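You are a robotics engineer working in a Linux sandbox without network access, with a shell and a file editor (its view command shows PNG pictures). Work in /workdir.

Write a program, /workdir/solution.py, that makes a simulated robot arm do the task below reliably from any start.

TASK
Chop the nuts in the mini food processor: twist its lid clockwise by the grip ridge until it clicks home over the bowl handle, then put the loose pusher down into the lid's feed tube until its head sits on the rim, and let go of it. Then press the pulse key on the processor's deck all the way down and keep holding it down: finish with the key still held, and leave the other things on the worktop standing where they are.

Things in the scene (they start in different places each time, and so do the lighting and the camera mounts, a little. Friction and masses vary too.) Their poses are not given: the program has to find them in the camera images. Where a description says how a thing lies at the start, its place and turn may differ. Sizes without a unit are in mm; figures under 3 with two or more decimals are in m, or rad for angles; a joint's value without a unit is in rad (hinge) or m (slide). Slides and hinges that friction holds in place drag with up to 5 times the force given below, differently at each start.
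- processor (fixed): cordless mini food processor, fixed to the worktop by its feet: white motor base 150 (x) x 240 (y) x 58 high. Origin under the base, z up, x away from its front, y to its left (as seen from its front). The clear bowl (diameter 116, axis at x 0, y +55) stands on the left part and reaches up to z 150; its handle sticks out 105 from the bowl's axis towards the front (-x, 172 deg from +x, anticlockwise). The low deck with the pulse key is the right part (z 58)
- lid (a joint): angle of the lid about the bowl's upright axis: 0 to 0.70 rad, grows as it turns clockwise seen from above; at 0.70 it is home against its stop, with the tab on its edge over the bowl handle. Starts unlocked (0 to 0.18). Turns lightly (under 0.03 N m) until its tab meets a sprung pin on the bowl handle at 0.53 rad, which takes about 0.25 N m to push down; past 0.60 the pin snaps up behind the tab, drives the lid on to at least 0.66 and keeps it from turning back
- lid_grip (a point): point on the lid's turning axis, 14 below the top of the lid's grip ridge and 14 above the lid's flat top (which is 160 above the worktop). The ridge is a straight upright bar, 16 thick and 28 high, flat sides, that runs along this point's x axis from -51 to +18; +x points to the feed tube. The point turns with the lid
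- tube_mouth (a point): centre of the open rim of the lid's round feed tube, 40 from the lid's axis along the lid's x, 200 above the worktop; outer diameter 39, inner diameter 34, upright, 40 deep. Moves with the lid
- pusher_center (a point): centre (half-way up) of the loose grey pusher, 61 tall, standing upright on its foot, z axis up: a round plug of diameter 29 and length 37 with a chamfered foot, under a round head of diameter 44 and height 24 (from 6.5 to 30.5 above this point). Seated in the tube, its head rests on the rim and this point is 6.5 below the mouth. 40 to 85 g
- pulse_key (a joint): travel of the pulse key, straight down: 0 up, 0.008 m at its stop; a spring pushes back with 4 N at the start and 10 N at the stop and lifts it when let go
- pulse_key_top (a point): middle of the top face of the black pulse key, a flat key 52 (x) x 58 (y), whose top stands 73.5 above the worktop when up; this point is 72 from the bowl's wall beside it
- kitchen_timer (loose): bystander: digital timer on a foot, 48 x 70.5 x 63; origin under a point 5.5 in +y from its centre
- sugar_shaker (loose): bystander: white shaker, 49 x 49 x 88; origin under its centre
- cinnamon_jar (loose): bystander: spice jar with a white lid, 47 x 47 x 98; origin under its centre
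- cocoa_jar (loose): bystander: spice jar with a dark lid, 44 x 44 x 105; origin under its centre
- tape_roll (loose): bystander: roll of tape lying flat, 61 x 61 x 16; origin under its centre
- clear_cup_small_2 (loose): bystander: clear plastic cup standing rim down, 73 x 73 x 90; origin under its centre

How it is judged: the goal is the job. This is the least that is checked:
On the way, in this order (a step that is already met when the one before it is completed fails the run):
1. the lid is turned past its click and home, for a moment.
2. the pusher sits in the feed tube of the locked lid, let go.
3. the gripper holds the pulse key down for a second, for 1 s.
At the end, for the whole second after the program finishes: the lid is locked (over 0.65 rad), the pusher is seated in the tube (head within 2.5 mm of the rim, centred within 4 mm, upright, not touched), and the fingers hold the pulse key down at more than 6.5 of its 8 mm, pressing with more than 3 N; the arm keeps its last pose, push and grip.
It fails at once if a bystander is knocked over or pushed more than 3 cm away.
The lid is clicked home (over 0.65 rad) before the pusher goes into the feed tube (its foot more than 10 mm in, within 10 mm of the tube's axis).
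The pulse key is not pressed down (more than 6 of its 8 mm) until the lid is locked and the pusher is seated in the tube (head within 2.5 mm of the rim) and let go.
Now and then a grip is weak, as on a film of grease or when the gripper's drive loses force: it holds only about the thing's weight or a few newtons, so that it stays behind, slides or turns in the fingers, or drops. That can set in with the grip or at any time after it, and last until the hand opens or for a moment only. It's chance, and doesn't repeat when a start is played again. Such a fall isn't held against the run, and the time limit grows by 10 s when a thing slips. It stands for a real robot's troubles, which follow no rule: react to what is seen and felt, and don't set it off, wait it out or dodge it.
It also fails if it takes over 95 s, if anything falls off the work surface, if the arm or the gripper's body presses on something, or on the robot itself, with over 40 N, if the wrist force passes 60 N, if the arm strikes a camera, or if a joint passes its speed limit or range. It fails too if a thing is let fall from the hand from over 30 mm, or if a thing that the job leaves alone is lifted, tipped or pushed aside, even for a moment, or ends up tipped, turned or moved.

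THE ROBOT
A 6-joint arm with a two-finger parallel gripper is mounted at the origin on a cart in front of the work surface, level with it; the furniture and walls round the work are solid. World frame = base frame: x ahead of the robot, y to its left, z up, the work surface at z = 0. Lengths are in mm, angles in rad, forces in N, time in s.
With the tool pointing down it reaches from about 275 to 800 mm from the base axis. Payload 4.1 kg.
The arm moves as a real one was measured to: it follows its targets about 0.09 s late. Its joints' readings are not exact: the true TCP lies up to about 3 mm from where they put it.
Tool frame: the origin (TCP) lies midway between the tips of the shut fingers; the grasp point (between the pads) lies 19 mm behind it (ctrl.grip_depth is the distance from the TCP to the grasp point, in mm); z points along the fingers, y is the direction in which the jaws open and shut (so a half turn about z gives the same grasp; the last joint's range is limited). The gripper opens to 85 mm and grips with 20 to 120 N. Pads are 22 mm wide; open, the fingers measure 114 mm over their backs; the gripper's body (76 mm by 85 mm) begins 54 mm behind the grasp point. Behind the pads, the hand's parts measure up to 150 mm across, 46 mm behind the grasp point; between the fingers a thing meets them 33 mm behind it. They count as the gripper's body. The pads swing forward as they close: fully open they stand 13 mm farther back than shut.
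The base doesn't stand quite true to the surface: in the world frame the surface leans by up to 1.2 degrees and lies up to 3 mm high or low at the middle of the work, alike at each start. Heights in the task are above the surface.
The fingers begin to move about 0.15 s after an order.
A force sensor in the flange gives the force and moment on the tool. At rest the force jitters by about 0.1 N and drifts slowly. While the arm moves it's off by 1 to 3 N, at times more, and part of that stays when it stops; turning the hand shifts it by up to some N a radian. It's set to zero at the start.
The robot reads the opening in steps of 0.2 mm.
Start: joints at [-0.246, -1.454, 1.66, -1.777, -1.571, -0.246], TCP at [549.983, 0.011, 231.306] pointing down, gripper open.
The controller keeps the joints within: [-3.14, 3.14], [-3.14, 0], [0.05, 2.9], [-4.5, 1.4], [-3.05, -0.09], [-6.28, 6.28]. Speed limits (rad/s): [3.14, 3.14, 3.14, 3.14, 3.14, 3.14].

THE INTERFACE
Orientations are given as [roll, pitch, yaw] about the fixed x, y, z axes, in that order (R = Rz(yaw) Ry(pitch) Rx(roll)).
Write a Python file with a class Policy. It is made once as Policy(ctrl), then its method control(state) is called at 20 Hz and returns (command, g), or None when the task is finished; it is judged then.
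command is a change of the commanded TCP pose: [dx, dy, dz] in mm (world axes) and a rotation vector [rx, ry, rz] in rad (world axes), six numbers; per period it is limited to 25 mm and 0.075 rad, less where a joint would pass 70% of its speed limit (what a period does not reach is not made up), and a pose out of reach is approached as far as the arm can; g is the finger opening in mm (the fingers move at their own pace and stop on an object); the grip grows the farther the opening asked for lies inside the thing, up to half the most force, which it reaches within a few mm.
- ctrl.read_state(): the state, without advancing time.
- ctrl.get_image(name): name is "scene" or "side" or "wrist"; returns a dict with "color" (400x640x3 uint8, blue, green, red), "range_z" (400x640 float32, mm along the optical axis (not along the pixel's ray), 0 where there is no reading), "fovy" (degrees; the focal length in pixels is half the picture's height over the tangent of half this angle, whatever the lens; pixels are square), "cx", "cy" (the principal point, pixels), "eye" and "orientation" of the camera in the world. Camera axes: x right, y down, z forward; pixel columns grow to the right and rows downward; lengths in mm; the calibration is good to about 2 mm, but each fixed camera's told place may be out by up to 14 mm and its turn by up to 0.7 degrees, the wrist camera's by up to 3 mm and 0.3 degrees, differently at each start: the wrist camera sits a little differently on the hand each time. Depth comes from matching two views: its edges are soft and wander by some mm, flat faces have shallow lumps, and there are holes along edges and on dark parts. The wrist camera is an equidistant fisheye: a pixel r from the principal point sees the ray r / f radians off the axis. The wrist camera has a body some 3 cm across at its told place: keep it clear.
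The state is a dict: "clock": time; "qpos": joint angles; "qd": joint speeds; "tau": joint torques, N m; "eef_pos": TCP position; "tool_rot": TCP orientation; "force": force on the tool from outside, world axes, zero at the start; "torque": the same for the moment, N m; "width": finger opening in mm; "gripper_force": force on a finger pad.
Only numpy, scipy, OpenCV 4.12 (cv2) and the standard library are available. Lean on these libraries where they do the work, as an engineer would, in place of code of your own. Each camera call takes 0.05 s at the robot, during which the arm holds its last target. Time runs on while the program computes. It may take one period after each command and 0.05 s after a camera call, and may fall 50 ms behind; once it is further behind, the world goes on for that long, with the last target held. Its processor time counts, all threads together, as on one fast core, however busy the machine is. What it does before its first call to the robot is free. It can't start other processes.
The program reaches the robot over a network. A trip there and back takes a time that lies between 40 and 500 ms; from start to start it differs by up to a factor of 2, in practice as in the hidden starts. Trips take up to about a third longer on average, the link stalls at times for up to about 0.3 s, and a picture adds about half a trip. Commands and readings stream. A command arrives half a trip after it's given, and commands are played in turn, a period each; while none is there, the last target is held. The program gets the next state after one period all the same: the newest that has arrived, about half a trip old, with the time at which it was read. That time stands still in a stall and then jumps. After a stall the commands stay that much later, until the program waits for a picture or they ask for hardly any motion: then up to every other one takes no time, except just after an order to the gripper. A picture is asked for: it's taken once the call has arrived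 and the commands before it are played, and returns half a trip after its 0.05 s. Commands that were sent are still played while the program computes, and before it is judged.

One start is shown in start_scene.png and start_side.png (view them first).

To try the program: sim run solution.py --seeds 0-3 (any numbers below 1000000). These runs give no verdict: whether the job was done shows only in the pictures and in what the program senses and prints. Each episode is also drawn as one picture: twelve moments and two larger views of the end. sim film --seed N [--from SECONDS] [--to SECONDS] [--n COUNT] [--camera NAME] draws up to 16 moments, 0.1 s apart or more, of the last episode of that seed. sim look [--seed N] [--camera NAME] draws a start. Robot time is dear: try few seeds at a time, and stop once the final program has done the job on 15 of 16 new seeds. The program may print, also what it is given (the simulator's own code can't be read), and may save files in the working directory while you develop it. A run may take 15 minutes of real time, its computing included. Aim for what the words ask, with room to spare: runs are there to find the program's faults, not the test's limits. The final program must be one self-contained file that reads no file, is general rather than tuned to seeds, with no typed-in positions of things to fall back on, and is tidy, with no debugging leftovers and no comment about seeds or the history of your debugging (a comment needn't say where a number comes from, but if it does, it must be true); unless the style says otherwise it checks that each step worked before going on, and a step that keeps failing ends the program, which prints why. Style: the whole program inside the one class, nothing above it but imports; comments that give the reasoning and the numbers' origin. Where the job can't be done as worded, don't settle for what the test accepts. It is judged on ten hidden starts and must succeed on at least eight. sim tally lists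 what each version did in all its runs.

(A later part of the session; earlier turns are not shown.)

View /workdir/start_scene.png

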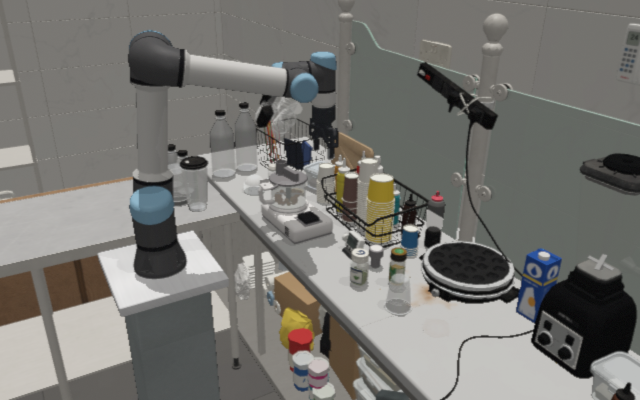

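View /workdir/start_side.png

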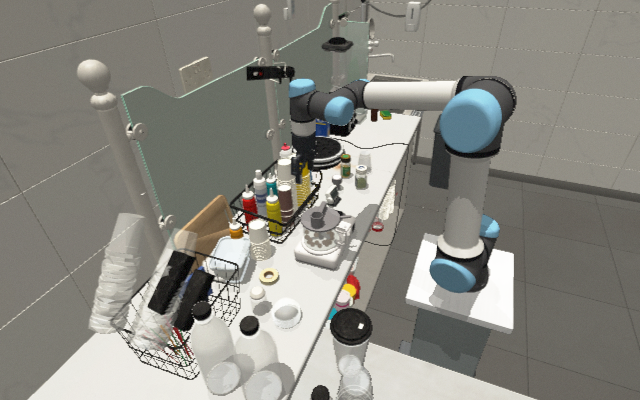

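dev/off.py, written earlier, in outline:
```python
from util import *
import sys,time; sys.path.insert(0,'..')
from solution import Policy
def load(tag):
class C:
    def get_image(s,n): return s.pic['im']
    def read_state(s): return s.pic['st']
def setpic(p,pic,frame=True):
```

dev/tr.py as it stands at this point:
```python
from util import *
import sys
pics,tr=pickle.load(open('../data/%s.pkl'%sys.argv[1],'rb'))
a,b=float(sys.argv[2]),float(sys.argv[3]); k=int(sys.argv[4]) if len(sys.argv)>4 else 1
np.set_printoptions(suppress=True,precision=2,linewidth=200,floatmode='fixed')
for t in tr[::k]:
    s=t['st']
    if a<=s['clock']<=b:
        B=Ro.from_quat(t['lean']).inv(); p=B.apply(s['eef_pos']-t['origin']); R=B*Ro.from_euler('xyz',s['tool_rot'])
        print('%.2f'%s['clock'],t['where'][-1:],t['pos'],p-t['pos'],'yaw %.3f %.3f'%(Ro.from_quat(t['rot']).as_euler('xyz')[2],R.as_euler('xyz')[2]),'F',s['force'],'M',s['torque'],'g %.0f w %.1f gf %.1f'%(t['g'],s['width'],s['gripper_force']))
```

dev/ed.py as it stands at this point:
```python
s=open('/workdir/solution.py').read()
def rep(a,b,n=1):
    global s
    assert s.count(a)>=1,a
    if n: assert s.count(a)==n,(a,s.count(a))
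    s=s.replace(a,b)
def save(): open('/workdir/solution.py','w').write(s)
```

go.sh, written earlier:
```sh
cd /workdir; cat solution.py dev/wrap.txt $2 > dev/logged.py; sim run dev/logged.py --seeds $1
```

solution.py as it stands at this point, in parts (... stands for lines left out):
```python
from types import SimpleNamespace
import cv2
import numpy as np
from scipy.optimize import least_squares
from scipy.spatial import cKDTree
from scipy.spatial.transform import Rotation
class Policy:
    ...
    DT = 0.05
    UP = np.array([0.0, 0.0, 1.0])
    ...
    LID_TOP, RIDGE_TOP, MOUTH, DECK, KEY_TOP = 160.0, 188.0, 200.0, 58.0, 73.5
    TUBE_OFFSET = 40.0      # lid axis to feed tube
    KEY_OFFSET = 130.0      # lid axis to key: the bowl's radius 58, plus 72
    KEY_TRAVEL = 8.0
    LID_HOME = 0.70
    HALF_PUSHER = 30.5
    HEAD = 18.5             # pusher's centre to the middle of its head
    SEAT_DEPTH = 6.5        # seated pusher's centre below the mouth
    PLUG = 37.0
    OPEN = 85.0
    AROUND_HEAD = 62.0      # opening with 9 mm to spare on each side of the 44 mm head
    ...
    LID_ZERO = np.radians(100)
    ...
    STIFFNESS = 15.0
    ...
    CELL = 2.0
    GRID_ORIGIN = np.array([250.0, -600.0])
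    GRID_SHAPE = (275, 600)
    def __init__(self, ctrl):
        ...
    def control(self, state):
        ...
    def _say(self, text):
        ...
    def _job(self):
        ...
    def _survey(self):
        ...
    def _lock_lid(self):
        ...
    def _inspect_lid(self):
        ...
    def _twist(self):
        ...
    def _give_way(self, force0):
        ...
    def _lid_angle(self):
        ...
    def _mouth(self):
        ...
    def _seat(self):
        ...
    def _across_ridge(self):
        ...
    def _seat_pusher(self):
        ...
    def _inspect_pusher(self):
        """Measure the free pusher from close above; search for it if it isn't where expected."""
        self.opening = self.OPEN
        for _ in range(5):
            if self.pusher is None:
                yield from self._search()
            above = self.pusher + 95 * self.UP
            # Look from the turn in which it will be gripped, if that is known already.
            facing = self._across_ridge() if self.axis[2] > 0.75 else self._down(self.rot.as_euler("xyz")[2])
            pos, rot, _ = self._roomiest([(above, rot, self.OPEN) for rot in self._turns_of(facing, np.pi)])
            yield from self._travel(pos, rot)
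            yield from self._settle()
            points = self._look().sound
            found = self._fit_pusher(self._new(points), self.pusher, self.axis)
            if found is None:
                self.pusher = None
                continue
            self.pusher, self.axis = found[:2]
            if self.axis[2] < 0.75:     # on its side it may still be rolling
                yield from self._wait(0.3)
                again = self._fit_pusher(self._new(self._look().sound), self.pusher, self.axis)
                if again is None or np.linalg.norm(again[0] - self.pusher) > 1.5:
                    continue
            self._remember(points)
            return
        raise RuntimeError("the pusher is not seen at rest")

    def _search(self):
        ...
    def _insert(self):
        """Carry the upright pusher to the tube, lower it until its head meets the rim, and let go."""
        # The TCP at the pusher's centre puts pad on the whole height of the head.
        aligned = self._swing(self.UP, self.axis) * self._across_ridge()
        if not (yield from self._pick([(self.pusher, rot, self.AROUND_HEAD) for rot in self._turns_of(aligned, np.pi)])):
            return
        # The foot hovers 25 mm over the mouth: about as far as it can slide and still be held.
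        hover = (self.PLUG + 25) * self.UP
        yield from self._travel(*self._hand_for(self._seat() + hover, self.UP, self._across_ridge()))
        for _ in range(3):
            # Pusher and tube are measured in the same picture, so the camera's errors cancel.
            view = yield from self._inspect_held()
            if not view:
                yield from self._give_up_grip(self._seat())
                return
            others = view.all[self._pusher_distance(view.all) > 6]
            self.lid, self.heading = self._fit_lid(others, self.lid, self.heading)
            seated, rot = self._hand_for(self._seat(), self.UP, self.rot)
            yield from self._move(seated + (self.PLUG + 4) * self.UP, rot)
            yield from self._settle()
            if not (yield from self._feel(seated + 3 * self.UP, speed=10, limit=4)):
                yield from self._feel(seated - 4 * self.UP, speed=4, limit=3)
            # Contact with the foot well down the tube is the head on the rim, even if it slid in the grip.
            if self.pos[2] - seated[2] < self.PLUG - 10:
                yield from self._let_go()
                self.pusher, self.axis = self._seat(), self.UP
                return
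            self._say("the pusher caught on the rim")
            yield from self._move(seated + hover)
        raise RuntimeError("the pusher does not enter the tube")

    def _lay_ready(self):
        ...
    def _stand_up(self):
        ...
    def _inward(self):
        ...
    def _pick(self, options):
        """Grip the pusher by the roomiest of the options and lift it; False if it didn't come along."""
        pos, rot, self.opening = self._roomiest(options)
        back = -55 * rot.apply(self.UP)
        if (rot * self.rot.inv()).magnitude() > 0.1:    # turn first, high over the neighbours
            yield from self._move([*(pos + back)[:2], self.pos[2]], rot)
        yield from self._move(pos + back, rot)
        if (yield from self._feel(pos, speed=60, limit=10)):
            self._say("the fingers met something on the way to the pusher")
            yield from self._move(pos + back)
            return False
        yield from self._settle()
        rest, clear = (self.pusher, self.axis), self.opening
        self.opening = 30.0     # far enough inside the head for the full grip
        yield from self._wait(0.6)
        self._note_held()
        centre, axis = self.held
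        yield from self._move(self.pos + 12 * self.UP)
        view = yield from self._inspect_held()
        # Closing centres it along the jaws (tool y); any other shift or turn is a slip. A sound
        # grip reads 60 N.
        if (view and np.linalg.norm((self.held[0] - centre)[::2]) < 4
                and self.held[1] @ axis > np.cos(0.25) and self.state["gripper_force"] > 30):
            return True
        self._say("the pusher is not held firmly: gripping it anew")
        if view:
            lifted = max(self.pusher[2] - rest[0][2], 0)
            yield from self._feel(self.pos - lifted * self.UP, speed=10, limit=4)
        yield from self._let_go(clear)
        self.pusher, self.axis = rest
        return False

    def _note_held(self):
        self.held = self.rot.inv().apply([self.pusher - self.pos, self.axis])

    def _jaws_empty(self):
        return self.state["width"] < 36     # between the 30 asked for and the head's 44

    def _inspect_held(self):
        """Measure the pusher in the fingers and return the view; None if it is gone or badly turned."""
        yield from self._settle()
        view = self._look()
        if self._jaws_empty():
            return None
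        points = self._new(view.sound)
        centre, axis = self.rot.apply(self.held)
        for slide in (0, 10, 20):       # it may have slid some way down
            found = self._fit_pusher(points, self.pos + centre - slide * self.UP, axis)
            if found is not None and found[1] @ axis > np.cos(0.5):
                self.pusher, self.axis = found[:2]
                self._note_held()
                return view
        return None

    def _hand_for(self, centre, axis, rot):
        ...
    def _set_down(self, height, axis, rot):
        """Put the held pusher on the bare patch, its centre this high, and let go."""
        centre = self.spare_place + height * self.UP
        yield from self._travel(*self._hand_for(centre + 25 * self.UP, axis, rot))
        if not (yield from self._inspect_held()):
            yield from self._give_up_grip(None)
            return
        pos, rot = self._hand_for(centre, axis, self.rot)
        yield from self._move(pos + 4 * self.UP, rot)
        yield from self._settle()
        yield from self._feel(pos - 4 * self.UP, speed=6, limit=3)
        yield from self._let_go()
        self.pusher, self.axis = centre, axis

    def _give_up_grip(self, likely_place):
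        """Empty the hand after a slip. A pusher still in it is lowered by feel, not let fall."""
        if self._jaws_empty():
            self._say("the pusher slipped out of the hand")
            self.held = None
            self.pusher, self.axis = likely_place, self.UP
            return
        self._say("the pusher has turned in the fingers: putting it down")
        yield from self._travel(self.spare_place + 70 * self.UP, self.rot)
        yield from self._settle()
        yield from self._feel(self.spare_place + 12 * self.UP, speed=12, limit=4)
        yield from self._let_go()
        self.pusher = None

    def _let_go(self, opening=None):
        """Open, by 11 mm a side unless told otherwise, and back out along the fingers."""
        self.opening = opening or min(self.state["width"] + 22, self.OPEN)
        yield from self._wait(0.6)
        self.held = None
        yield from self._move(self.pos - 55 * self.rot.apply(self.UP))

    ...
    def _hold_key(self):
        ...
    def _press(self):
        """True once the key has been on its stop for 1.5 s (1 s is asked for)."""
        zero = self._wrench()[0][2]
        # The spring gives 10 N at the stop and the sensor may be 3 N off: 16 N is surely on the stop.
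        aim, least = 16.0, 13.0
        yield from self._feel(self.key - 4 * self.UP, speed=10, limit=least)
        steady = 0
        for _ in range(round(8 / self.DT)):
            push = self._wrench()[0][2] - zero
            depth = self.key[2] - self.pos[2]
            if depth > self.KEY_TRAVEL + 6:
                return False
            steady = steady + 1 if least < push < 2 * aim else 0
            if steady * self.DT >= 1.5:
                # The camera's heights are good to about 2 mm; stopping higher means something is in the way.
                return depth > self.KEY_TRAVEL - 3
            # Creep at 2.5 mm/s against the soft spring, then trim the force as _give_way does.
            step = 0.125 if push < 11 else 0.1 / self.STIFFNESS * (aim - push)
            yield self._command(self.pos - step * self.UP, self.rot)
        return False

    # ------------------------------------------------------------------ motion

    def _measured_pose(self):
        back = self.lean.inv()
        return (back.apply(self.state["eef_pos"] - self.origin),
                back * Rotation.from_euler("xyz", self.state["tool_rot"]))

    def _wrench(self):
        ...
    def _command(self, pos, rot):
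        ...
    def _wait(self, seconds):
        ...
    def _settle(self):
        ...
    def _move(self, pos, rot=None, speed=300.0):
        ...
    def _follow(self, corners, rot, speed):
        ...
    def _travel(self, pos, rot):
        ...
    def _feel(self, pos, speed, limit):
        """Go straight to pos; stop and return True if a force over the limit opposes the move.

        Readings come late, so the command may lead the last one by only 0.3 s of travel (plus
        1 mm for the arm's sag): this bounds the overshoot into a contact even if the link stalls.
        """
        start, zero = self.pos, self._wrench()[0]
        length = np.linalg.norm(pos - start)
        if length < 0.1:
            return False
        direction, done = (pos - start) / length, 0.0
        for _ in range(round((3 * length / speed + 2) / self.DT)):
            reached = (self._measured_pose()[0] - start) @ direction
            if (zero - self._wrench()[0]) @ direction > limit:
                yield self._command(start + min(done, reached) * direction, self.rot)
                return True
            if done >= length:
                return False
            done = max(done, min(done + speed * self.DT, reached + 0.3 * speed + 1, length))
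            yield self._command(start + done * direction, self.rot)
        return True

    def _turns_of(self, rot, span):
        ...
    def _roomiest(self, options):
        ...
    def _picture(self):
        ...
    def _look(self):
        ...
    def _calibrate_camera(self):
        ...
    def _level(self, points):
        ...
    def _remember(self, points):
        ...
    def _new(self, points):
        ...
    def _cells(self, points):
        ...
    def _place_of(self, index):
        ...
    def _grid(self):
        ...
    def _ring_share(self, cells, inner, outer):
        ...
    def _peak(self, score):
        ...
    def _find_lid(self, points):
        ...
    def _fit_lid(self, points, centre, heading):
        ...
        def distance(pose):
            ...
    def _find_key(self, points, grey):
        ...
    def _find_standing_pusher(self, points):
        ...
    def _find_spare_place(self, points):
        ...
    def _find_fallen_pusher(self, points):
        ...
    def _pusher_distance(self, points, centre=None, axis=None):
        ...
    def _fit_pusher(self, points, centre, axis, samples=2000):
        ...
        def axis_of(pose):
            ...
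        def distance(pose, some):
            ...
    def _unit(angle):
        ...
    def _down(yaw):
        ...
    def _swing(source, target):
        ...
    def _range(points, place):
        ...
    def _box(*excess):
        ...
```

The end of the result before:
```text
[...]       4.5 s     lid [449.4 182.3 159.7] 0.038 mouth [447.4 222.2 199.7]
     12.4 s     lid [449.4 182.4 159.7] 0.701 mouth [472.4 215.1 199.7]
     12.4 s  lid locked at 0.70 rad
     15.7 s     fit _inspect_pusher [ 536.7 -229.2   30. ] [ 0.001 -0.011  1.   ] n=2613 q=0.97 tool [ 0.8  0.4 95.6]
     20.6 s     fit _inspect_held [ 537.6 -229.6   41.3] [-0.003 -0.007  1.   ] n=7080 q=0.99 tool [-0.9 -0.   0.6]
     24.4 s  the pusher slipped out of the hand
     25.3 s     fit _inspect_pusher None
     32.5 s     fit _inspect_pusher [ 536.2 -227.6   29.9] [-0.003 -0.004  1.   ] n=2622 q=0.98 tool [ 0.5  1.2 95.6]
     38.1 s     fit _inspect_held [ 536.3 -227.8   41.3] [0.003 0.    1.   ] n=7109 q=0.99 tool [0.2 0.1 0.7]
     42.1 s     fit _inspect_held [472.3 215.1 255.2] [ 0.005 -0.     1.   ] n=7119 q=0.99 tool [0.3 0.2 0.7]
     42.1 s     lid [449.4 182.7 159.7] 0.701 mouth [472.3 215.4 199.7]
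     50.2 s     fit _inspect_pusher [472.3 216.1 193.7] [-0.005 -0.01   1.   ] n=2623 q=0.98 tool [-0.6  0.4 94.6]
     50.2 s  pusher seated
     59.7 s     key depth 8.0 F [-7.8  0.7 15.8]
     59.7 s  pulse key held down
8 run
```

```bash
cd /workdir/dev; cat > pk.py <<'E'
from off import *
np.set_printoptions(suppress=True,precision=1,linewidth=200)
for tag in sys.argv[1:]:
    pics,tr=load(tag); d={}
    for t in tr:
        w=[n for n in t['where'] if n in('_twist','_pick','_insert','_press','_set_down')]
        if w:
            f=np.linalg.norm(t['st']['force']); 
            if f>d.get(w[-1],(0,))[0]: d[w[-1]]=(round(float(f),1),round(t['st']['clock'],1))
    print(tag,d)
E
python3 pk.py 6421d 5db37 b8070 cf856 b176f dcc2b f16fc bb521; python3 tr.py bb521 19.4 22 1; python3 tr.py f16fc 17.2 18.6 1
```

```text
6421d {'_twist': (11.6, 10.4), '_pick': (5.2, 19.0), '_insert': (12.8, 29.0), '_press': (21.7, 38.0)}
5db37 {'_twist': (8.5, 6.7), '_pick': (23.7, 17.9), '_insert': (10.7, 28.5), '_press': (33.5, 37.3)}
b8070 {'_twist': (8.8, 6.6), '_pick': (4.9, 18.5), '_insert': (9.1, 28.8), '_press': (29.6, 37.6)}
cf856 {'_twist': (7.2, 9.7), '_pick': (6.7, 18.1), '_insert': (9.3, 29.1), '_press': (27.8, 38.0)}
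b176f {'_twist': (11.2, 6.2), '_pick': (9.5, 17.0), '_insert': (7.6, 26.6), '_press': (24.9, 35.9)}
dcc2b {'_twist': (10.0, 10.9), '_pick': (8.8, 18.4), '_insert': (12.1, 28.6), '_press': (37.4, 38.0)}
f16fc {'_twist': (7.6, 10.4), '_pick': (12.3, 17.6), '_insert': (9.6, 27.4), '_press': (28.9, 36.0)}
bb521 {'_twist': (14.5, 10.3), '_pick': (22.8, 37.2), '_insert': (17.5, 48.2), '_press': (38.3, 57.5)}
19.40 ['_wait'] [ 536.69 -229.24   29.96] [-0.01  0.02 -0.03] yaw 2.791 2.791 F [ 0.17 -2.49  0.49] M [ 0.14 -0.01 -0.06] g 30 w 62.1 gf 0.0
19.46 ['_wait'] [ 536.69 -229.24   29.96] [-0.01  0.01 -0.01] yaw 2.791 2.791 F [ 0.05 -2.62  0.67] M [ 0.14 -0.04 -0.07] g 30 w 62.1 gf 0.0
19.50 ['_wait'] [ 536.69 -229.24   29.96] [ 0.01  0.00 -0.00] yaw 2.791 2.791 F [-0.02 -2.57  0.51] M [ 0.12 -0.02 -0.06] g 30 w 62.1 gf 0.0
19.56 ['_wait'] [ 536.69 -229.24   29.96] [-0.00 -0.01 -0.01] yaw 2.791 2.791 F [ 0.07 -2.67  0.30] M [ 0.12 -0.02 -0.07] g 30 w 56.1 gf 0.0
19.60 ['_wait'] [ 536.69 -229.24   29.96] [-0.01  0.01 -0.01] yaw 2.791 2.791 F [-0.23 -2.66  0.41] M [ 0.12 -0.03 -0.08] g 30 w 50.1 gf 0.0
19.66 ['_wait'] [ 536.69 -229.24   29.96] [ 0.10 -0.08  0.13] yaw 2.791 2.791 F [ 2.17 -2.17  5.16] M [ 0.16 -0.22 -0.07] g 30 w 42.3 gf 61.3
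19.70 ['_wait'] [ 536.69 -229.24   29.96] [ 0.21 -0.13  0.29] yaw 2.791 2.791 F [ 0.11 -2.69  3.41] M [ 0.06 -0.07 -0.06] g 30 w 42.3 gf 61.0
19.74 ['_wait'] [ 536.69 -229.24   29.96] [ 0.21 -0.17  0.30] yaw 2.791 2.791 F [ 0.33 -2.41  3.15] M [ 0.09 -0.13 -0.05] g 30 w 42.3 gf 61.0
19.80 ['_wait'] [ 536.69 -229.24   29.96] [ 0.22 -0.17  0.30] yaw 2.791 2.791 F [ 0.47 -2.58  3.31] M [ 0.09 -0.12 -0.05] g 30 w 42.3 gf 61.0
19.85 ['_follow'] [ 536.69 -229.24   31.10] [ 0.21 -0.13 -0.87] yaw 2.791 2.791 F [ 0.81 -2.69  3.48] M [ 0.08 -0.11 -0.06] g 30 w 42.3 gf 61.0
19.90 ['_follow'] [ 536.69 -229.24   34.10] [ 0.22 -0.13 -3.87] yaw 2.791 2.791 F [ 0.13 -2.51  3.55] M [ 0.07 -0.13 -0.07] g 30 w 42.3 gf 61.0
19.94 ['_follow'] [ 536.69 -229.24   37.81] [ 0.21 -0.16 -7.56] yaw 2.791 2.791 F [ 0.29 -2.78  3.26] M [ 0.07 -0.14 -0.06] g 30 w 42.3 gf 61.0
19.98 ['_follow'] [ 536.69 -229.24   40.81] [  0.20  -0.15 -10.57] yaw 2.791 2.791 F [ 0.46 -2.83  3.23] M [ 0.06 -0.14 -0.05] g 30 w 42.3 gf 61.0
20.05 ['_follow'] [ 536.69 -229.24   41.96] [ -0.03   0.03 -11.36] yaw 2.791 2.791 F [-0.47 -2.72 -0.55] M [ 0.13 -0.03 -0.05] g 30 w 42.3 gf 60.8
20.10 ['_settle'] [ 536.69 -229.24   41.96] [-0.14  0.14 -9.73] yaw 2.791 2.791 F [-0.85 -2.77 -1.06] M [ 0.14 -0.05 -0.04] g 30 w 42.3 gf 60.8
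20.15 ['_settle'] [ 536.69 -229.24   41.96] [-0.13  0.13 -6.83] yaw 2.791 2.791 F [ 0.02 -2.87 -0.49] M [ 0.14 -0.04 -0.06] g 30 w 42.3 gf 60.8
20.21 ['_settle'] [ 536.69 -229.24   41.96] [ 0.00  0.02 -3.14] yaw 2.791 2.791 F [ 0.07 -3.02  0.66] M [ 0.13 -0.02 -0.06] g 30 w 42.3 gf 60.8
20.25 ['_settle'] [ 536.69 -229.24   41.96] [ 0.10 -0.04 -1.28] yaw 2.791 2.791 F [ 0.57 -2.95  0.67] M [ 0.14 -0.02 -0.08] g 30 w 42.3 gf 60.8
20.30 ['_settle'] [ 536.69 -229.24   41.96] [ 0.14 -0.07 -0.23] yaw 2.791 2.791 F [ 0.16 -2.80  0.33] M [ 0.14  0.01 -0.07] g 30 w 42.3 gf 60.8
20.35 ['_follow'] [ 536.69 -229.24   42.03] [ 0.07 -0.03 -0.06] yaw 2.791 2.791 F [ 0.22 -3.11 -0.02] M [ 0.13 -0.01 -0.08] g 30 w 42.3 gf 60.8
20.68 ['_follow'] [ 536.69 -229.24   42.31] [-0.00  0.00 -0.38] yaw 2.794 2.791 F [ 0.15 -2.93 -0.31] M [ 0.13 -0.00 -0.08] g 30 w 43.4 gf 8.5
20.71 ['_follow'] [ 536.69 -229.24   42.96] [-0.02  0.03 -1.04] yaw 2.797 2.791 F [ 0.19 -2.88 -0.25] M [ 0.13 -0.00 -0.07] g 30 w 43.5 gf 4.0
20.77 ['_follow'] [ 536.69 -229.24   44.09] [-0.02  0.02 -2.16] yaw 2.802 2.791 F [ 0.26 -2.83  0.03] M [ 0.12  0.00 -0.06] g 30 w 43.5 gf 2.6
20.82 ['_follow'] [ 536.69 -229.24   45.87] [-0.01  0.04 -3.88] yaw 2.809 2.791 F [ 0.25 -2.72 -0.03] M [ 0.14 -0.00 -0.06] g 30 w 43.5 gf 2.3
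20.86 ['_follow'] [ 536.69 -229.24   48.35] [-0.03  0.01 -6.20] yaw 2.817 2.792 F [-0.12 -2.73  0.27] M [ 0.14 -0.02 -0.06] g 30 w 43.5 gf 2.3
20.93 ['_follow'] [ 536.69 -229.24   51.52] [-0.04  0.03 -8.75] yaw 2.827 2.796 F [ 0.49 -3.18  0.24] M [ 0.13 -0.01 -0.07] g 30 w 43.5 gf 2.3
20.98 ['_follow'] [ 536.69 -229.24   55.39] [ -0.05   0.05 -11.68] yaw 2.838 2.801 F [ 0.12 -2.79 -0.23] M [ 0.12  0.01 -0.07] g 30 w 43.5 gf 2.2
21.02 ['_follow'] [ 536.69 -229.24   59.94] [ -0.07   0.05 -14.71] yaw 2.850 2.807 F [ 0.26 -2.53 -0.13] M [ 0.12  0.01 -0.06] g 30 w 43.5 gf 2.7
21.07 ['_follow'] [ 536.69 -229.24   65.17] [ -0.09   0.07 -17.75] yaw 2.863 2.815 F [ 1.09 -2.91 -0.26] M [ 0.12  0.01 -0.09] g 30 w 43.4 gf 2.8
21.12 ['_follow'] [ 536.69 -229.24   71.05] [ -0.10   0.03 -20.74] yaw 2.878 2.823 F [ 0.69 -4.58 -0.09] M [ 0.17  0.01 -0.10] g 30 w 43.4 gf 2.9
21.17 ['_follow'] [ 536.69 -229.24   77.58] [ -0.05   0.04 -24.47] yaw 2.895 2.831 F [ 0.89 -3.91 -0.58] M [ 0.15  0.00 -0.09] g 30 w 43.4 gf 2.9
21.23 ['_follow'] [ 536.69 -229.24   84.74] [ -0.07   0.07 -26.47] yaw 2.912 2.846 F [ 0.09 -3.08  1.45] M [ 0.09 -0.01 -0.08] g 30 w 41.1 gf 1.0
21.27 ['_follow'] [ 536.69 -229.24   92.52] [ -0.02   0.03 -31.03] yaw 2.931 2.854 F [ 0.17 -3.31 -0.48] M [ 0.15  0.01 -0.08] g 30 w 35.9 gf 0.0
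21.32 ['_follow'] [ 536.69 -229.24  100.90] [ -0.06   0.03 -33.14] yaw 2.950 2.870 F [ 0.25 -3.47  0.12] M [ 0.14  0.01 -0.09] g 30 w 30.3 gf 0.0
21.38 ['_follow'] [ 536.69 -229.24  109.86] [ -0.04   0.04 -35.95] yaw 2.971 2.886 F [-0.65 -2.81  0.05] M [ 0.16 -0.00 -0.06] g 30 w 30.1 gf 0.0
21.43 ['_follow'] [ 536.69 -229.24  119.37] [ -0.04   0.02 -38.66] yaw 2.993 2.903 F [ 0.11 -3.33  0.14] M [ 0.17  0.00 -0.08] g 30 w 29.9 gf 0.0
21.47 ['_follow'] [ 536.69 -229.24  129.43] [ -0.04   0.03 -42.58] yaw 3.017 2.917 F [ 0.42 -2.75 -0.14] M [ 0.13  0.03 -0.07] g 30 w 29.9 gf 0.0
21.52 ['_follow'] [ 536.69 -229.24  140.00] [ -0.01   0.03 -45.21] yaw 3.041 2.936 F [-0.20 -2.41  0.45] M [ 0.16 -0.03 -0.04] g 30 w 29.9 gf 0.0
21.57 ['_follow'] [ 536.69 -229.24  151.06] [ -0.01   0.01 -46.28] yaw 3.065 2.960 F [ 0.15 -3.66 -0.84] M [ 0.15  0.00 -0.07] g 30 w 29.9 gf 0.0
21.62 ['_follow'] [ 536.69 -229.24  162.58] [  0.01  -0.01 -50.18] yaw 3.091 2.978 F [ 0.57 -2.22 -0.42] M [ 0.14  0.00 -0.05] g 30 w 29.9 gf 0.0
21.68 ['_follow'] [ 536.52 -228.11  173.63] [  0.20  -1.13 -48.24] yaw 3.118 3.008 F [ 0.68 -2.95 -0.77] M [ 0.16  0.01 -0.06] g 30 w 29.9 gf 0.0
21.73 ['_follow'] [ 535.99 -224.44  183.04] [  0.74  -4.83 -49.05] yaw -3.138 3.027 F [-0.58 -2.53 -0.62] M [ 0.15 -0.02 -0.05] g 30 w 29.9 gf 0.0
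21.77 ['_follow'] [ 535.07 -218.17  190.72] [  1.68 -11.10 -47.79] yaw -3.110 3.048 F [-0.15 -3.32 -0.41] M [ 0.16  0.05 -0.07] g 30 w 29.9 gf 0.0
21.82 ['_follow'] [ 533.76 -209.24  196.60] [  3.00 -19.97 -40.63] yaw -3.081 3.077 F [ 0.63 -3.34  0.20] M [ 0.10  0.01 -0.07] g 30 w 29.9 gf 0.0
21.88 ['_follow'] [ 532.06 -197.59  200.62] [  4.59 -30.66 -31.71] yaw -3.052 3.107 F [ 0.78 -2.71  0.65] M [ 0.02 -0.00 -0.06] g 30 w 29.9 gf 0.0
21.93 ['_follow'] [ 530.12 -184.32  203.61] [  6.25 -41.76 -26.31] yaw -3.022 3.130 F [ 0.82 -4.52  1.48] M [-0.02 -0.00 -0.06] g 30 w 29.9 gf 0.0
21.98 ['_follow'] [ 528.15 -170.80  206.66] [  7.53 -50.48 -20.71] yaw -2.992 -3.126 F [ 1.22 -4.61  0.27] M [-0.01  0.02 -0.07] g 30 w 29.9 gf 0.0
17.22 ['_wait'] [ 397.33 -195.36   31.06] [-0.05  0.04 -0.03] yaw -2.198 -2.198 F [-2.60  4.56 -0.06] M [0.21 0.10 0.05] g 30 w 62.1 gf 0.0
17.26 ['_wait'] [ 397.33 -195.36   31.06] [-0.03  0.02 -0.04] yaw -2.198 -2.198 F [-2.71  4.19  0.04] M [0.22 0.13 0.05] g 30 w 62.1 gf 0.0
17.32 ['_wait'] [ 397.33 -195.36   31.06] [-0.01 -0.00 -0.02] yaw -2.198 -2.198 F [-2.69  4.23  0.35] M [0.21 0.09 0.06] g 30 w 62.1 gf 0.0
17.37 ['_wait'] [ 397.33 -195.36   31.06] [-0.01 -0.00 -0.01] yaw -2.198 -2.198 F [-2.59  4.54  0.23] M [0.21 0.11 0.05] g 30 w 62.1 gf 0.0
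17.42 ['_wait'] [ 397.33 -195.36   31.06] [-0.00 -0.01 -0.02] yaw -2.198 -2.198 F [-2.66  4.22  0.10] M [0.20 0.12 0.05] g 30 w 60.5 gf 0.0
17.46 ['_wait'] [ 397.33 -195.36   31.06] [ 0.00 -0.00 -0.01] yaw -2.198 -2.198 F [-2.37  4.42  0.08] M [0.23 0.10 0.03] g 30 w 54.9 gf 0.0
17.52 ['_wait'] [ 397.33 -195.36   31.06] [-0.01 -0.01 -0.02] yaw -2.198 -2.198 F [-2.56  4.22 -0.16] M [0.21 0.11 0.06] g 30 w 46.4 gf 0.0
17.57 ['_wait'] [ 397.33 -195.36   31.06] [ 0.25 -0.24  0.33] yaw -2.198 -2.198 F [-4.70  6.25  9.54] M [0.75 0.74 0.03] g 30 w 42.3 gf 59.2
17.62 ['_wait'] [ 397.33 -195.36   31.06] [ 0.23 -0.23  0.34] yaw -2.198 -2.198 F [-3.73  4.92  6.51] M [0.45 0.41 0.03] g 30 w 42.3 gf 59.7
17.67 ['_wait'] [ 397.33 -195.36   31.06] [ 0.24 -0.22  0.34] yaw -2.198 -2.198 F [-3.81  5.11  6.86] M [0.44 0.41 0.05] g 30 w 42.3 gf 59.7
17.72 ['_wait'] [ 397.33 -195.36   31.06] [ 0.23 -0.22  0.33] yaw -2.198 -2.198 F [-3.84  5.11  6.97] M [0.44 0.40 0.08] g 30 w 42.3 gf 59.7
17.77 ['_follow'] [ 397.33 -195.36   32.21] [ 0.24 -0.23 -0.80] yaw -2.198 -2.198 F [-3.60  5.17  6.95] M [0.43 0.39 0.06] g 30 w 42.3 gf 59.7
17.82 ['_follow'] [ 397.33 -195.36   35.21] [ 0.23 -0.21 -3.81] yaw -2.198 -2.198 F [-3.94  4.86  6.70] M [0.44 0.40 0.04] g 30 w 42.3 gf 59.7
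17.87 ['_follow'] [ 397.33 -195.36   38.92] [ 0.23 -0.22 -7.53] yaw -2.198 -2.198 F [-2.85  4.21  3.32] M [0.17 0.07 0.06] g 30 w 42.3 gf 60.7
17.91 ['_follow'] [ 397.33 -195.36   41.92] [  0.16  -0.15 -10.49] yaw -2.198 -2.198 F [-2.62  3.92 -0.73] M [0.19 0.09 0.05] g 30 w 42.3 gf 60.3
17.97 ['_follow'] [ 397.33 -195.36   43.06] [ -0.10   0.11 -10.70] yaw -2.198 -2.198 F [-2.63  3.93 -1.27] M [0.22 0.11 0.05] g 30 w 43.7 gf 10.4
18.02 ['_settle'] [ 397.33 -195.36   43.06] [-0.15  0.17 -8.36] yaw -2.198 -2.198 F [-3.41  3.57 -0.84] M [0.21 0.16 0.06] g 30 w 42.2 gf 63.1
18.07 ['_settle'] [ 397.33 -195.36   43.06] [-0.08  0.06 -5.16] yaw -2.198 -2.198 F [-2.84  4.41  0.02] M [0.21 0.09 0.04] g 30 w 42.2 gf 63.0
18.12 ['_settle'] [ 397.33 -195.36   43.06] [ 0.02 -0.01 -2.32] yaw -2.198 -2.198 F [-2.57  4.32  0.17] M [0.21 0.11 0.04] g 30 w 42.2 gf 63.0
18.15 ['_settle'] [ 397.33 -195.36   43.06] [ 0.08 -0.07 -1.08] yaw -2.198 -2.198 F [-2.69  4.00  0.83] M [0.22 0.11 0.05] g 30 w 42.2 gf 63.0
18.20 ['_settle'] [ 397.33 -195.36   43.06] [ 0.10 -0.08 -0.23] yaw -2.198 -2.198 F [-2.77  3.85  0.05] M [0.18 0.13 0.05] g 30 w 42.2 gf 63.0
18.27 ['_follow'] [ 397.35 -195.30   43.12] [ 0.01 -0.11 -0.06] yaw -2.198 -2.198 F [-2.65  3.74 -0.33] M [0.18 0.14 0.04] g 30 w 42.2 gf 63.0
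18.60 ['_follow'] [ 397.42 -195.05   43.33] [-0.12 -0.31 -0.31] yaw -2.198 -2.198 F [-2.86  3.91 -0.58] M [0.18 0.12 0.04] g 30 w 42.2 gf 63.0
```

```bash
cd /workdir/dev; python3 - <<'E'
import ed
from ed import rep, save
rep('''            found = self._fit_pusher(self._new(points), self.pusher, self.axis)
            if found is None:
                self.pusher = None
                continue
''','''            found = self._fit_pusher(self._new(points), self.pusher, self.axis)
            if found is None:
                nearby = self._find_fallen_pusher(self._new(points))
                self.pusher, self.axis = (None, self.UP) if nearby is None else nearby[:2]
                continue
''')
rep('''        yield from self._travel(*self._hand_for(self._seat() + hover, self.UP, self._across_ridge()))
''','''        if not (yield from self._carry(*self._hand_for(self._seat() + hover, self.UP, self._across_ridge()))):
            return
''')
rep("                yield from self._give_up_grip(self._seat())\n","                yield from self._give_up_grip()\n")
rep('''            # Contact with the foot well down the tube is the head on the rim, even if it slid in the grip.
            if self.pos[2] - seated[2] < self.PLUG - 10:
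''','''            # Contact with the foot well down the tube is the head on the rim, even if it slid in the
            # grip; and if it slipped out over the mouth, it has probably dropped into its seat.
            if self.pos[2] - seated[2] < self.PLUG - 10 or self._jaws_empty():
''')
rep('''        # Closing centres it along the jaws (tool y); any other shift or turn is a slip. A sound
        # grip reads 60 N.
        if (view and np.linalg.norm((self.held[0] - centre)[::2]) < 4
                and self.held[1] @ axis > np.cos(0.25) and self.state["gripper_force"] > 30):
''','''        # Closing centres it along the jaws (tool y); any other shift or turn is a slip.
        if (view and np.linalg.norm((self.held[0] - centre)[::2]) < 4
                and self.held[1] @ axis > np.cos(0.25) and not self._grip_weak()):
''')
rep('''    def _inspect_held(self):''','''    def _grip_weak(self):
        return self.state["gripper_force"] < 30     # a sound grip reads 60 N

    def _inspect_held(self):''')
rep('''        yield from self._travel(*self._hand_for(centre + 25 * self.UP, axis, rot))
        if not (yield from self._inspect_held()):
            yield from self._give_up_grip(None)
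''','''        if not (yield from self._carry(*self._hand_for(centre + 25 * self.UP, axis, rot))):
            return
        if not (yield from self._inspect_held()):
            yield from self._give_up_grip()
''')
s=ed.s
a=s.index("    def _give_up_grip("); b=s.index("    def _let_go(")
ed.s=s[:a]+'''    def _carry(self, pos, rot):
        """Travel with the pusher; False if it had to be given up on the way.

        If the grip weakens over bare worktop, stop and put the pusher down before it falls far.
        Anywhere else there is no better place for it than the goal, so go on.
        """
        while True:
            before = self.pos
            for command in self._travel(pos, rot):
                yield command
                step, before = self.pos - before, self.pos
                if self._grip_weak() and self._bare_below(self.pos + 2 * step):
                    break
            else:
                return True
            for share in (0.8, 0.6, 0.4, 0.2):      # brake within two steps' length
                yield self._command(self.pos + share * step, self.rot)
            if self._grip_weak():                   # it wasn't for a moment only
                yield from self._give_up_grip()
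                return False

    def _bare_below(self, pos):
        """Room to put the pusher down: 50 mm for the fingers, 95 for the knuckles 80 up."""
        reach = self._range(self.scene, pos)
        return not np.any((reach < 50) | ((reach < 95) & (self.scene[:, 2] > 80)))

    def _give_up_grip(self):
        """Empty the hand after a slip. A pusher still in it is lowered by feel, not let fall."""
        self._say("the pusher slips in the fingers")
        if not self._jaws_empty():
            # Go fast only down to 75, clear of the pusher's 61 should it fall out and stand below.
            place = self.pos if self._bare_below(self.pos) else self.spare_place
            yield from self._travel([*place[:2], min(self.pos[2], 75)], self.rot)
            yield from self._feel(np.r_[place[:2], 10], speed=10, limit=4)
            yield from self._let_go()
        # Expect it below the hand: in the tube if that is there, or else on the worktop.
        over_tube = self._range(self.pos, self._seat()) < 120 and not self._bare_below(self.pos)
        self.pusher = self._seat() if over_tube else np.r_[self.pos[:2], self.HALF_PUSHER]
        self.held, self.axis = None, self.UP

'''+s[b:]
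rep('''        """Go straight to pos; stop and return True if a force over the limit opposes the move.
''','''        """Go straight to pos; stop and return True if a force over the limit opposes the move,
        or if the held pusher is lost.
''')
rep('''            if (zero - self._wrench()[0]) @ direction > limit:
''','''            if (zero - self._wrench()[0]) @ direction > limit or (self.held is not None and self._jaws_empty()):
''')
s=ed.s
a=s.index("        steady = 0\n"); b=s.index("    # ------------------------------------------------------------------ motion")
ed.s=s[:a]+'''        read_at = held_since = self.state["clock"]
        for _ in range(round(10 / self.DT)):
            push, depth, now = self._wrench()[0][2] - zero, self.key[2] - self.pos[2], self.state["clock"]
            if depth > self.KEY_TRAVEL + 6:
                return False
            if not least < push < 2 * aim:
                held_since = now
            if now - held_since > 1.5:
                # The camera's heights are good to about 2 mm; stopping higher means something is in the way.
                return depth > self.KEY_TRAVEL - 3
            # Creep at 1.5 mm/s against the soft spring (7 N of overshoot in a delay of 0.3 s), then
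            # trim the force as _give_way does. Stand still while the link stalls.
            step = min(0.1 / self.STIFFNESS * (aim - push), 0.075) if push > 11 else 0.075
            yield self._command(self.pos - step * (now > read_at) * self.UP, self.rot)
            read_at = now
        return False

'''+s[b:]
rep("step = min(0.1 / self.STIFFNESS * (aim - push), 0.075) if push > 11 else 0.075","step = 0.1 / self.STIFFNESS * (aim - push) if push > 11 else 0.075")
save()
E
cat > weak.txt <<'E'
    weak_at = None; over = False; first = True
    def _carry(s, pos, rot):
        if s.weak_at is None: s.weak_at = s.state['clock'] + {'6421d':1.0,'5db37':1.5,'b8070':2.9,'cf856':5.5}.get(s.tag,1.2); print('WEAK in', s.weak_at - s.state['clock'])
        return (yield from _Base._carry(s, pos, rot))
    def _twist(s):
        if s.first and s.tag in ('6421d','b8070'):
            s.first = False; s.LID_HOME = 0.35
        yield from _Base._twist(s); s.LID_HOME = 0.70
    def _command(s, pos, rot):
        c, g = _Base._command(s, pos, rot)
        if s.weak_at is not None and s.state['clock'] > s.weak_at and not s.over:
            if g > 50 or s.state['width'] < 36: s.over = True
            else:
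                s.n = getattr(s, 'n', 0) + 1
                if s.n == 1: print('WEAK at', pos.round(0))
                if s.n < 14: g = 43.7 if s.n < 9 else 45.0
        return c, g
E
cd ..; sh dev/go.sh 10-13 dev/weak.txt | grep -v "_find_st\|drawn"
```

```text
seed 10: ran (55.45 s, 3.08 s of it while the program computed)
  peaks (forces smoothed over 0.04 s; joint_speed as a share of its limit): {'wrist_N': 10.19, 'joint_speed': 0.44}
  printed:
    TAG 6421d
      1.5 s     shift [ 3.   0.4 -1.3] lid [487.  58. 160.] 0.087 key [458. -68.  73.] pusher [ 538. -260.   31.] spare [ 441. -213.    0.]
      4.3 s     lid [488.5  57.  159.3] 0.086 mouth [494.7  96.5 199.3]
     10.7 s     lid [488.4  56.8 159.3] 0.433 mouth [507.6  91.9 199.3]
     10.7 s  the lid only reached 0.43 rad
     17.7 s     lid [488.2  56.8 159.3] 0.696 mouth [515.8  85.7 199.3]
     17.7 s  lid locked at 0.70 rad
     20.3 s     fit _inspect_pusher [ 536.  -261.8   31.2] [-0.01   0.003  1.   ] n=2615 q=0.98 tool [ 2.5  0.2 94.5]
     24.7 s     fit _inspect_held [ 537.4 -262.2   31. ] [-0.004  0.002  1.   ] n=5976 q=0.99 tool [-1.3 -0.  12.2]
     24.7 s  the pusher is not held firmly: gripping it anew
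     27.8 s     fit _inspect_pusher [ 537.3 -261.4   31.2] [-0.003  0.005  1.   ] n=2546 q=0.97 tool [-1.1 -0.7 95. ]
     31.4 s     fit _inspect_held [ 537.  -261.5   42.9] [-0.002  0.002  1.   ] n=6843 q=0.99 tool [0.2 0.2 0.3]
     31.4 s  the pusher is not held firmly: gripping it anew
     34.8 s     fit _inspect_pusher [ 536.7 -260.8   31.2] [-0.008 -0.001  1.   ] n=2564 q=0.98 tool [-0.1  0.8 95. ]
     39.2 s     fit _inspect_held [ 537.5 -260.9   42.6] [-0.002  0.005  1.   ] n=6734 q=0.99 tool [-0.7  0.1  0.7]
    WEAK in 1.0
    WEAK at [ 537. -261.  155.]
     42.6 s  the pusher slips in the fingers
     43.3 s     fit _inspect_pusher None
     53.8 s  stopped: the pusher is lost from sight
seed 11: ran (27.77 s, 1.57 s of it while the program computed)
  peaks (forces smoothed over 0.04 s; joint_speed as a share of its limit): {'wrist_N': 6.97, 'joint_speed': 0.47}
  printed:
    TAG 5db37
      1.6 s     shift [ 3.5 -2.2 -0.3] lid [475. 118. 160.] 0.065 key [475. -13.  73.] pusher [ 545. -288.   31.] spare [ 441. -285.    0.]
      4.4 s     lid [476.3 118.1 160.4] 0.056 mouth [472.  157.9 200.4]
     12.1 s     lid [476.4 118.2 160.4] 0.696 mouth [496.7 152.6 200.4]
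     12.1 s  lid locked at 0.70 rad
     15.4 s     fit _inspect_pusher [ 543.5 -286.2   30.1] [ 0.001 -0.01   1.   ] n=2531 q=0.97 tool [-0.8  2.2 95.5]
     18.9 s     fit _inspect_held [ 542.9 -287.2   41.7] [-0.001 -0.008  1.   ] n=6869 q=0.99 tool [1.2 0.2 0.5]
    WEAK in 1.5
    WEAK at [ 535. -202.  213.]
     22.9 s  the pusher slips in the fingers
     23.8 s     fit _inspect_pusher None
     26.0 s     fit _inspect_pusher [570.1   6.8  48.4] [ 0.159 -0.023  0.987] n=2720 q=0.98 tool [ 0.7 -2.  94.2]
     26.0 s  stopped: there is no room for the hand
seed 12: ran (41.91 s, 2.18 s of it while the program computed)
  peaks (forces smoothed over 0.04 s; joint_speed as a share of its limit): {'wrist_N': 9.06, 'joint_speed': 0.47}
  printed:
    TAG b8070
      1.5 s     shift [ 0.2 -1.4  1.5] lid [490. 117. 161.] 0.122 key [487. -10.  74.] pusher [ 455. -384.   31.] spare [ 463. -169.    0.]
      4.3 s     lid [492.1 119.  160.3] 0.117 mouth [491.3 159.  200.3]
     10.2 s     lid [492.1 118.8 160.2] 0.427 mouth [503.5 157.1 200.2]
     10.2 s  the lid only reached 0.43 rad
     16.7 s     lid [492.  118.6 160.2] 0.694 mouth [513.1 152.6 200.2]
     16.7 s  lid locked at 0.69 rad
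     20.1 s     fit _inspect_pusher [ 452.4 -384.2   33. ] [-0.01   0.005  1.   ] n=2759 q=0.97 tool [ 1.3  2.2 93. ]
     24.1 s     fit _inspect_held [ 453.1 -386.2   33.3] [-0.008  0.002  1.   ] n=6374 q=0.99 tool [ 2.  -0.1 11.7]
     24.1 s  the pusher is not held firmly: gripping it anew
     26.8 s     fit _inspect_pusher [ 454.1 -386.    33. ] [-0.008  0.001  1.   ] n=2698 q=0.98 tool [ 0.6 -2.3 95. ]
     31.2 s     fit _inspect_held [ 454.2 -386.2   44.9] [-0.006  0.002  1.   ] n=7231 q=0.99 tool [ 0.2 -0.1  0.1]
    WEAK in 2.8999999999999986
    WEAK at [506.  84. 276.]
     35.6 s  the pusher slips in the fingers
     36.6 s     fit _inspect_pusher None
     38.6 s     fit _inspect_pusher [592.6 146.2  30.6] [-0.003 -0.002 -1.   ] n=1332 q=0.98 tool [ 0.9  1.  94.5]
     39.3 s     fit _inspect_pusher [591.2 147.3  30.5] [-0.007 -0.002 -1.   ] n=1344 q=0.98 tool [ 1.6  2.6 94.6]
     39.7 s     fit _inspect_pusher [592.6 146.2  30.5] [-0.007 -0.006 -1.   ] n=1290 q=0.98 tool [-0.   0.  95.1]
     40.2 s     fit _inspect_pusher [593.  146.2  30.6] [-0.01  -0.001 -1.   ] n=1245 q=0.98 tool [-0.3 -0.1 95. ]
     40.2 s  stopped: the pusher stands on its head
seed 13: ran (37.9 s, 0.97 s of it while the program computed)
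  peaks (forces smoothed over 0.04 s; joint_speed as a share of its limit): {'wrist_N': 28.24, 'joint_speed': 0.48}
  printed:
    TAG cf856
      1.5 s     shift [ 1.1 -3.   1.8] lid [471. 140. 160.] 0.139 key [476.  10.  73.] pusher [ 529. -353.   31.] spare [ 481. -143.    0.]
      4.2 s     lid [471.7 140.1 159.9] 0.135 mouth [468.9 180.  199.9]
     11.7 s     lid [471.7 140.  159.9] 0.701 mouth [490.7 175.3 199.9]
     11.7 s  lid locked at 0.70 rad
     15.4 s     fit _inspect_pusher [ 525.2 -352.8   29.8] [-0.   -0.01  1.  ] n=2614 q=0.98 tool [ 1.8  3.5 95.9]
     18.8 s     fit _inspect_held [ 524.7 -353.1   41.3] [ 0.003 -0.006  1.   ] n=7136 q=0.99 tool [0.5 0.2 0.5]
    WEAK in 5.5
     23.3 s     fit _inspect_held [490.8 175.1 255.4] [0.002 0.001 1.   ] n=7106 q=0.99 tool [ 0.6 -0.   0.5]
     23.3 s     lid [471.7 140.3 159.9] 0.700 mouth [490.6 175.5 199.9]
    WEAK at [491. 176. 231.]
     27.4 s     fit _inspect_pusher [489.9 178.  193.5] [0.005 0.001 1.   ] n=2610 q=0.97 tool [-1.9  1.8 94.8]
     27.4 s  pusher seated
     36.5 s     key depth 7.9 F [-8.1  2.  15.9]
     36.5 s  pulse key held down
4 run
```

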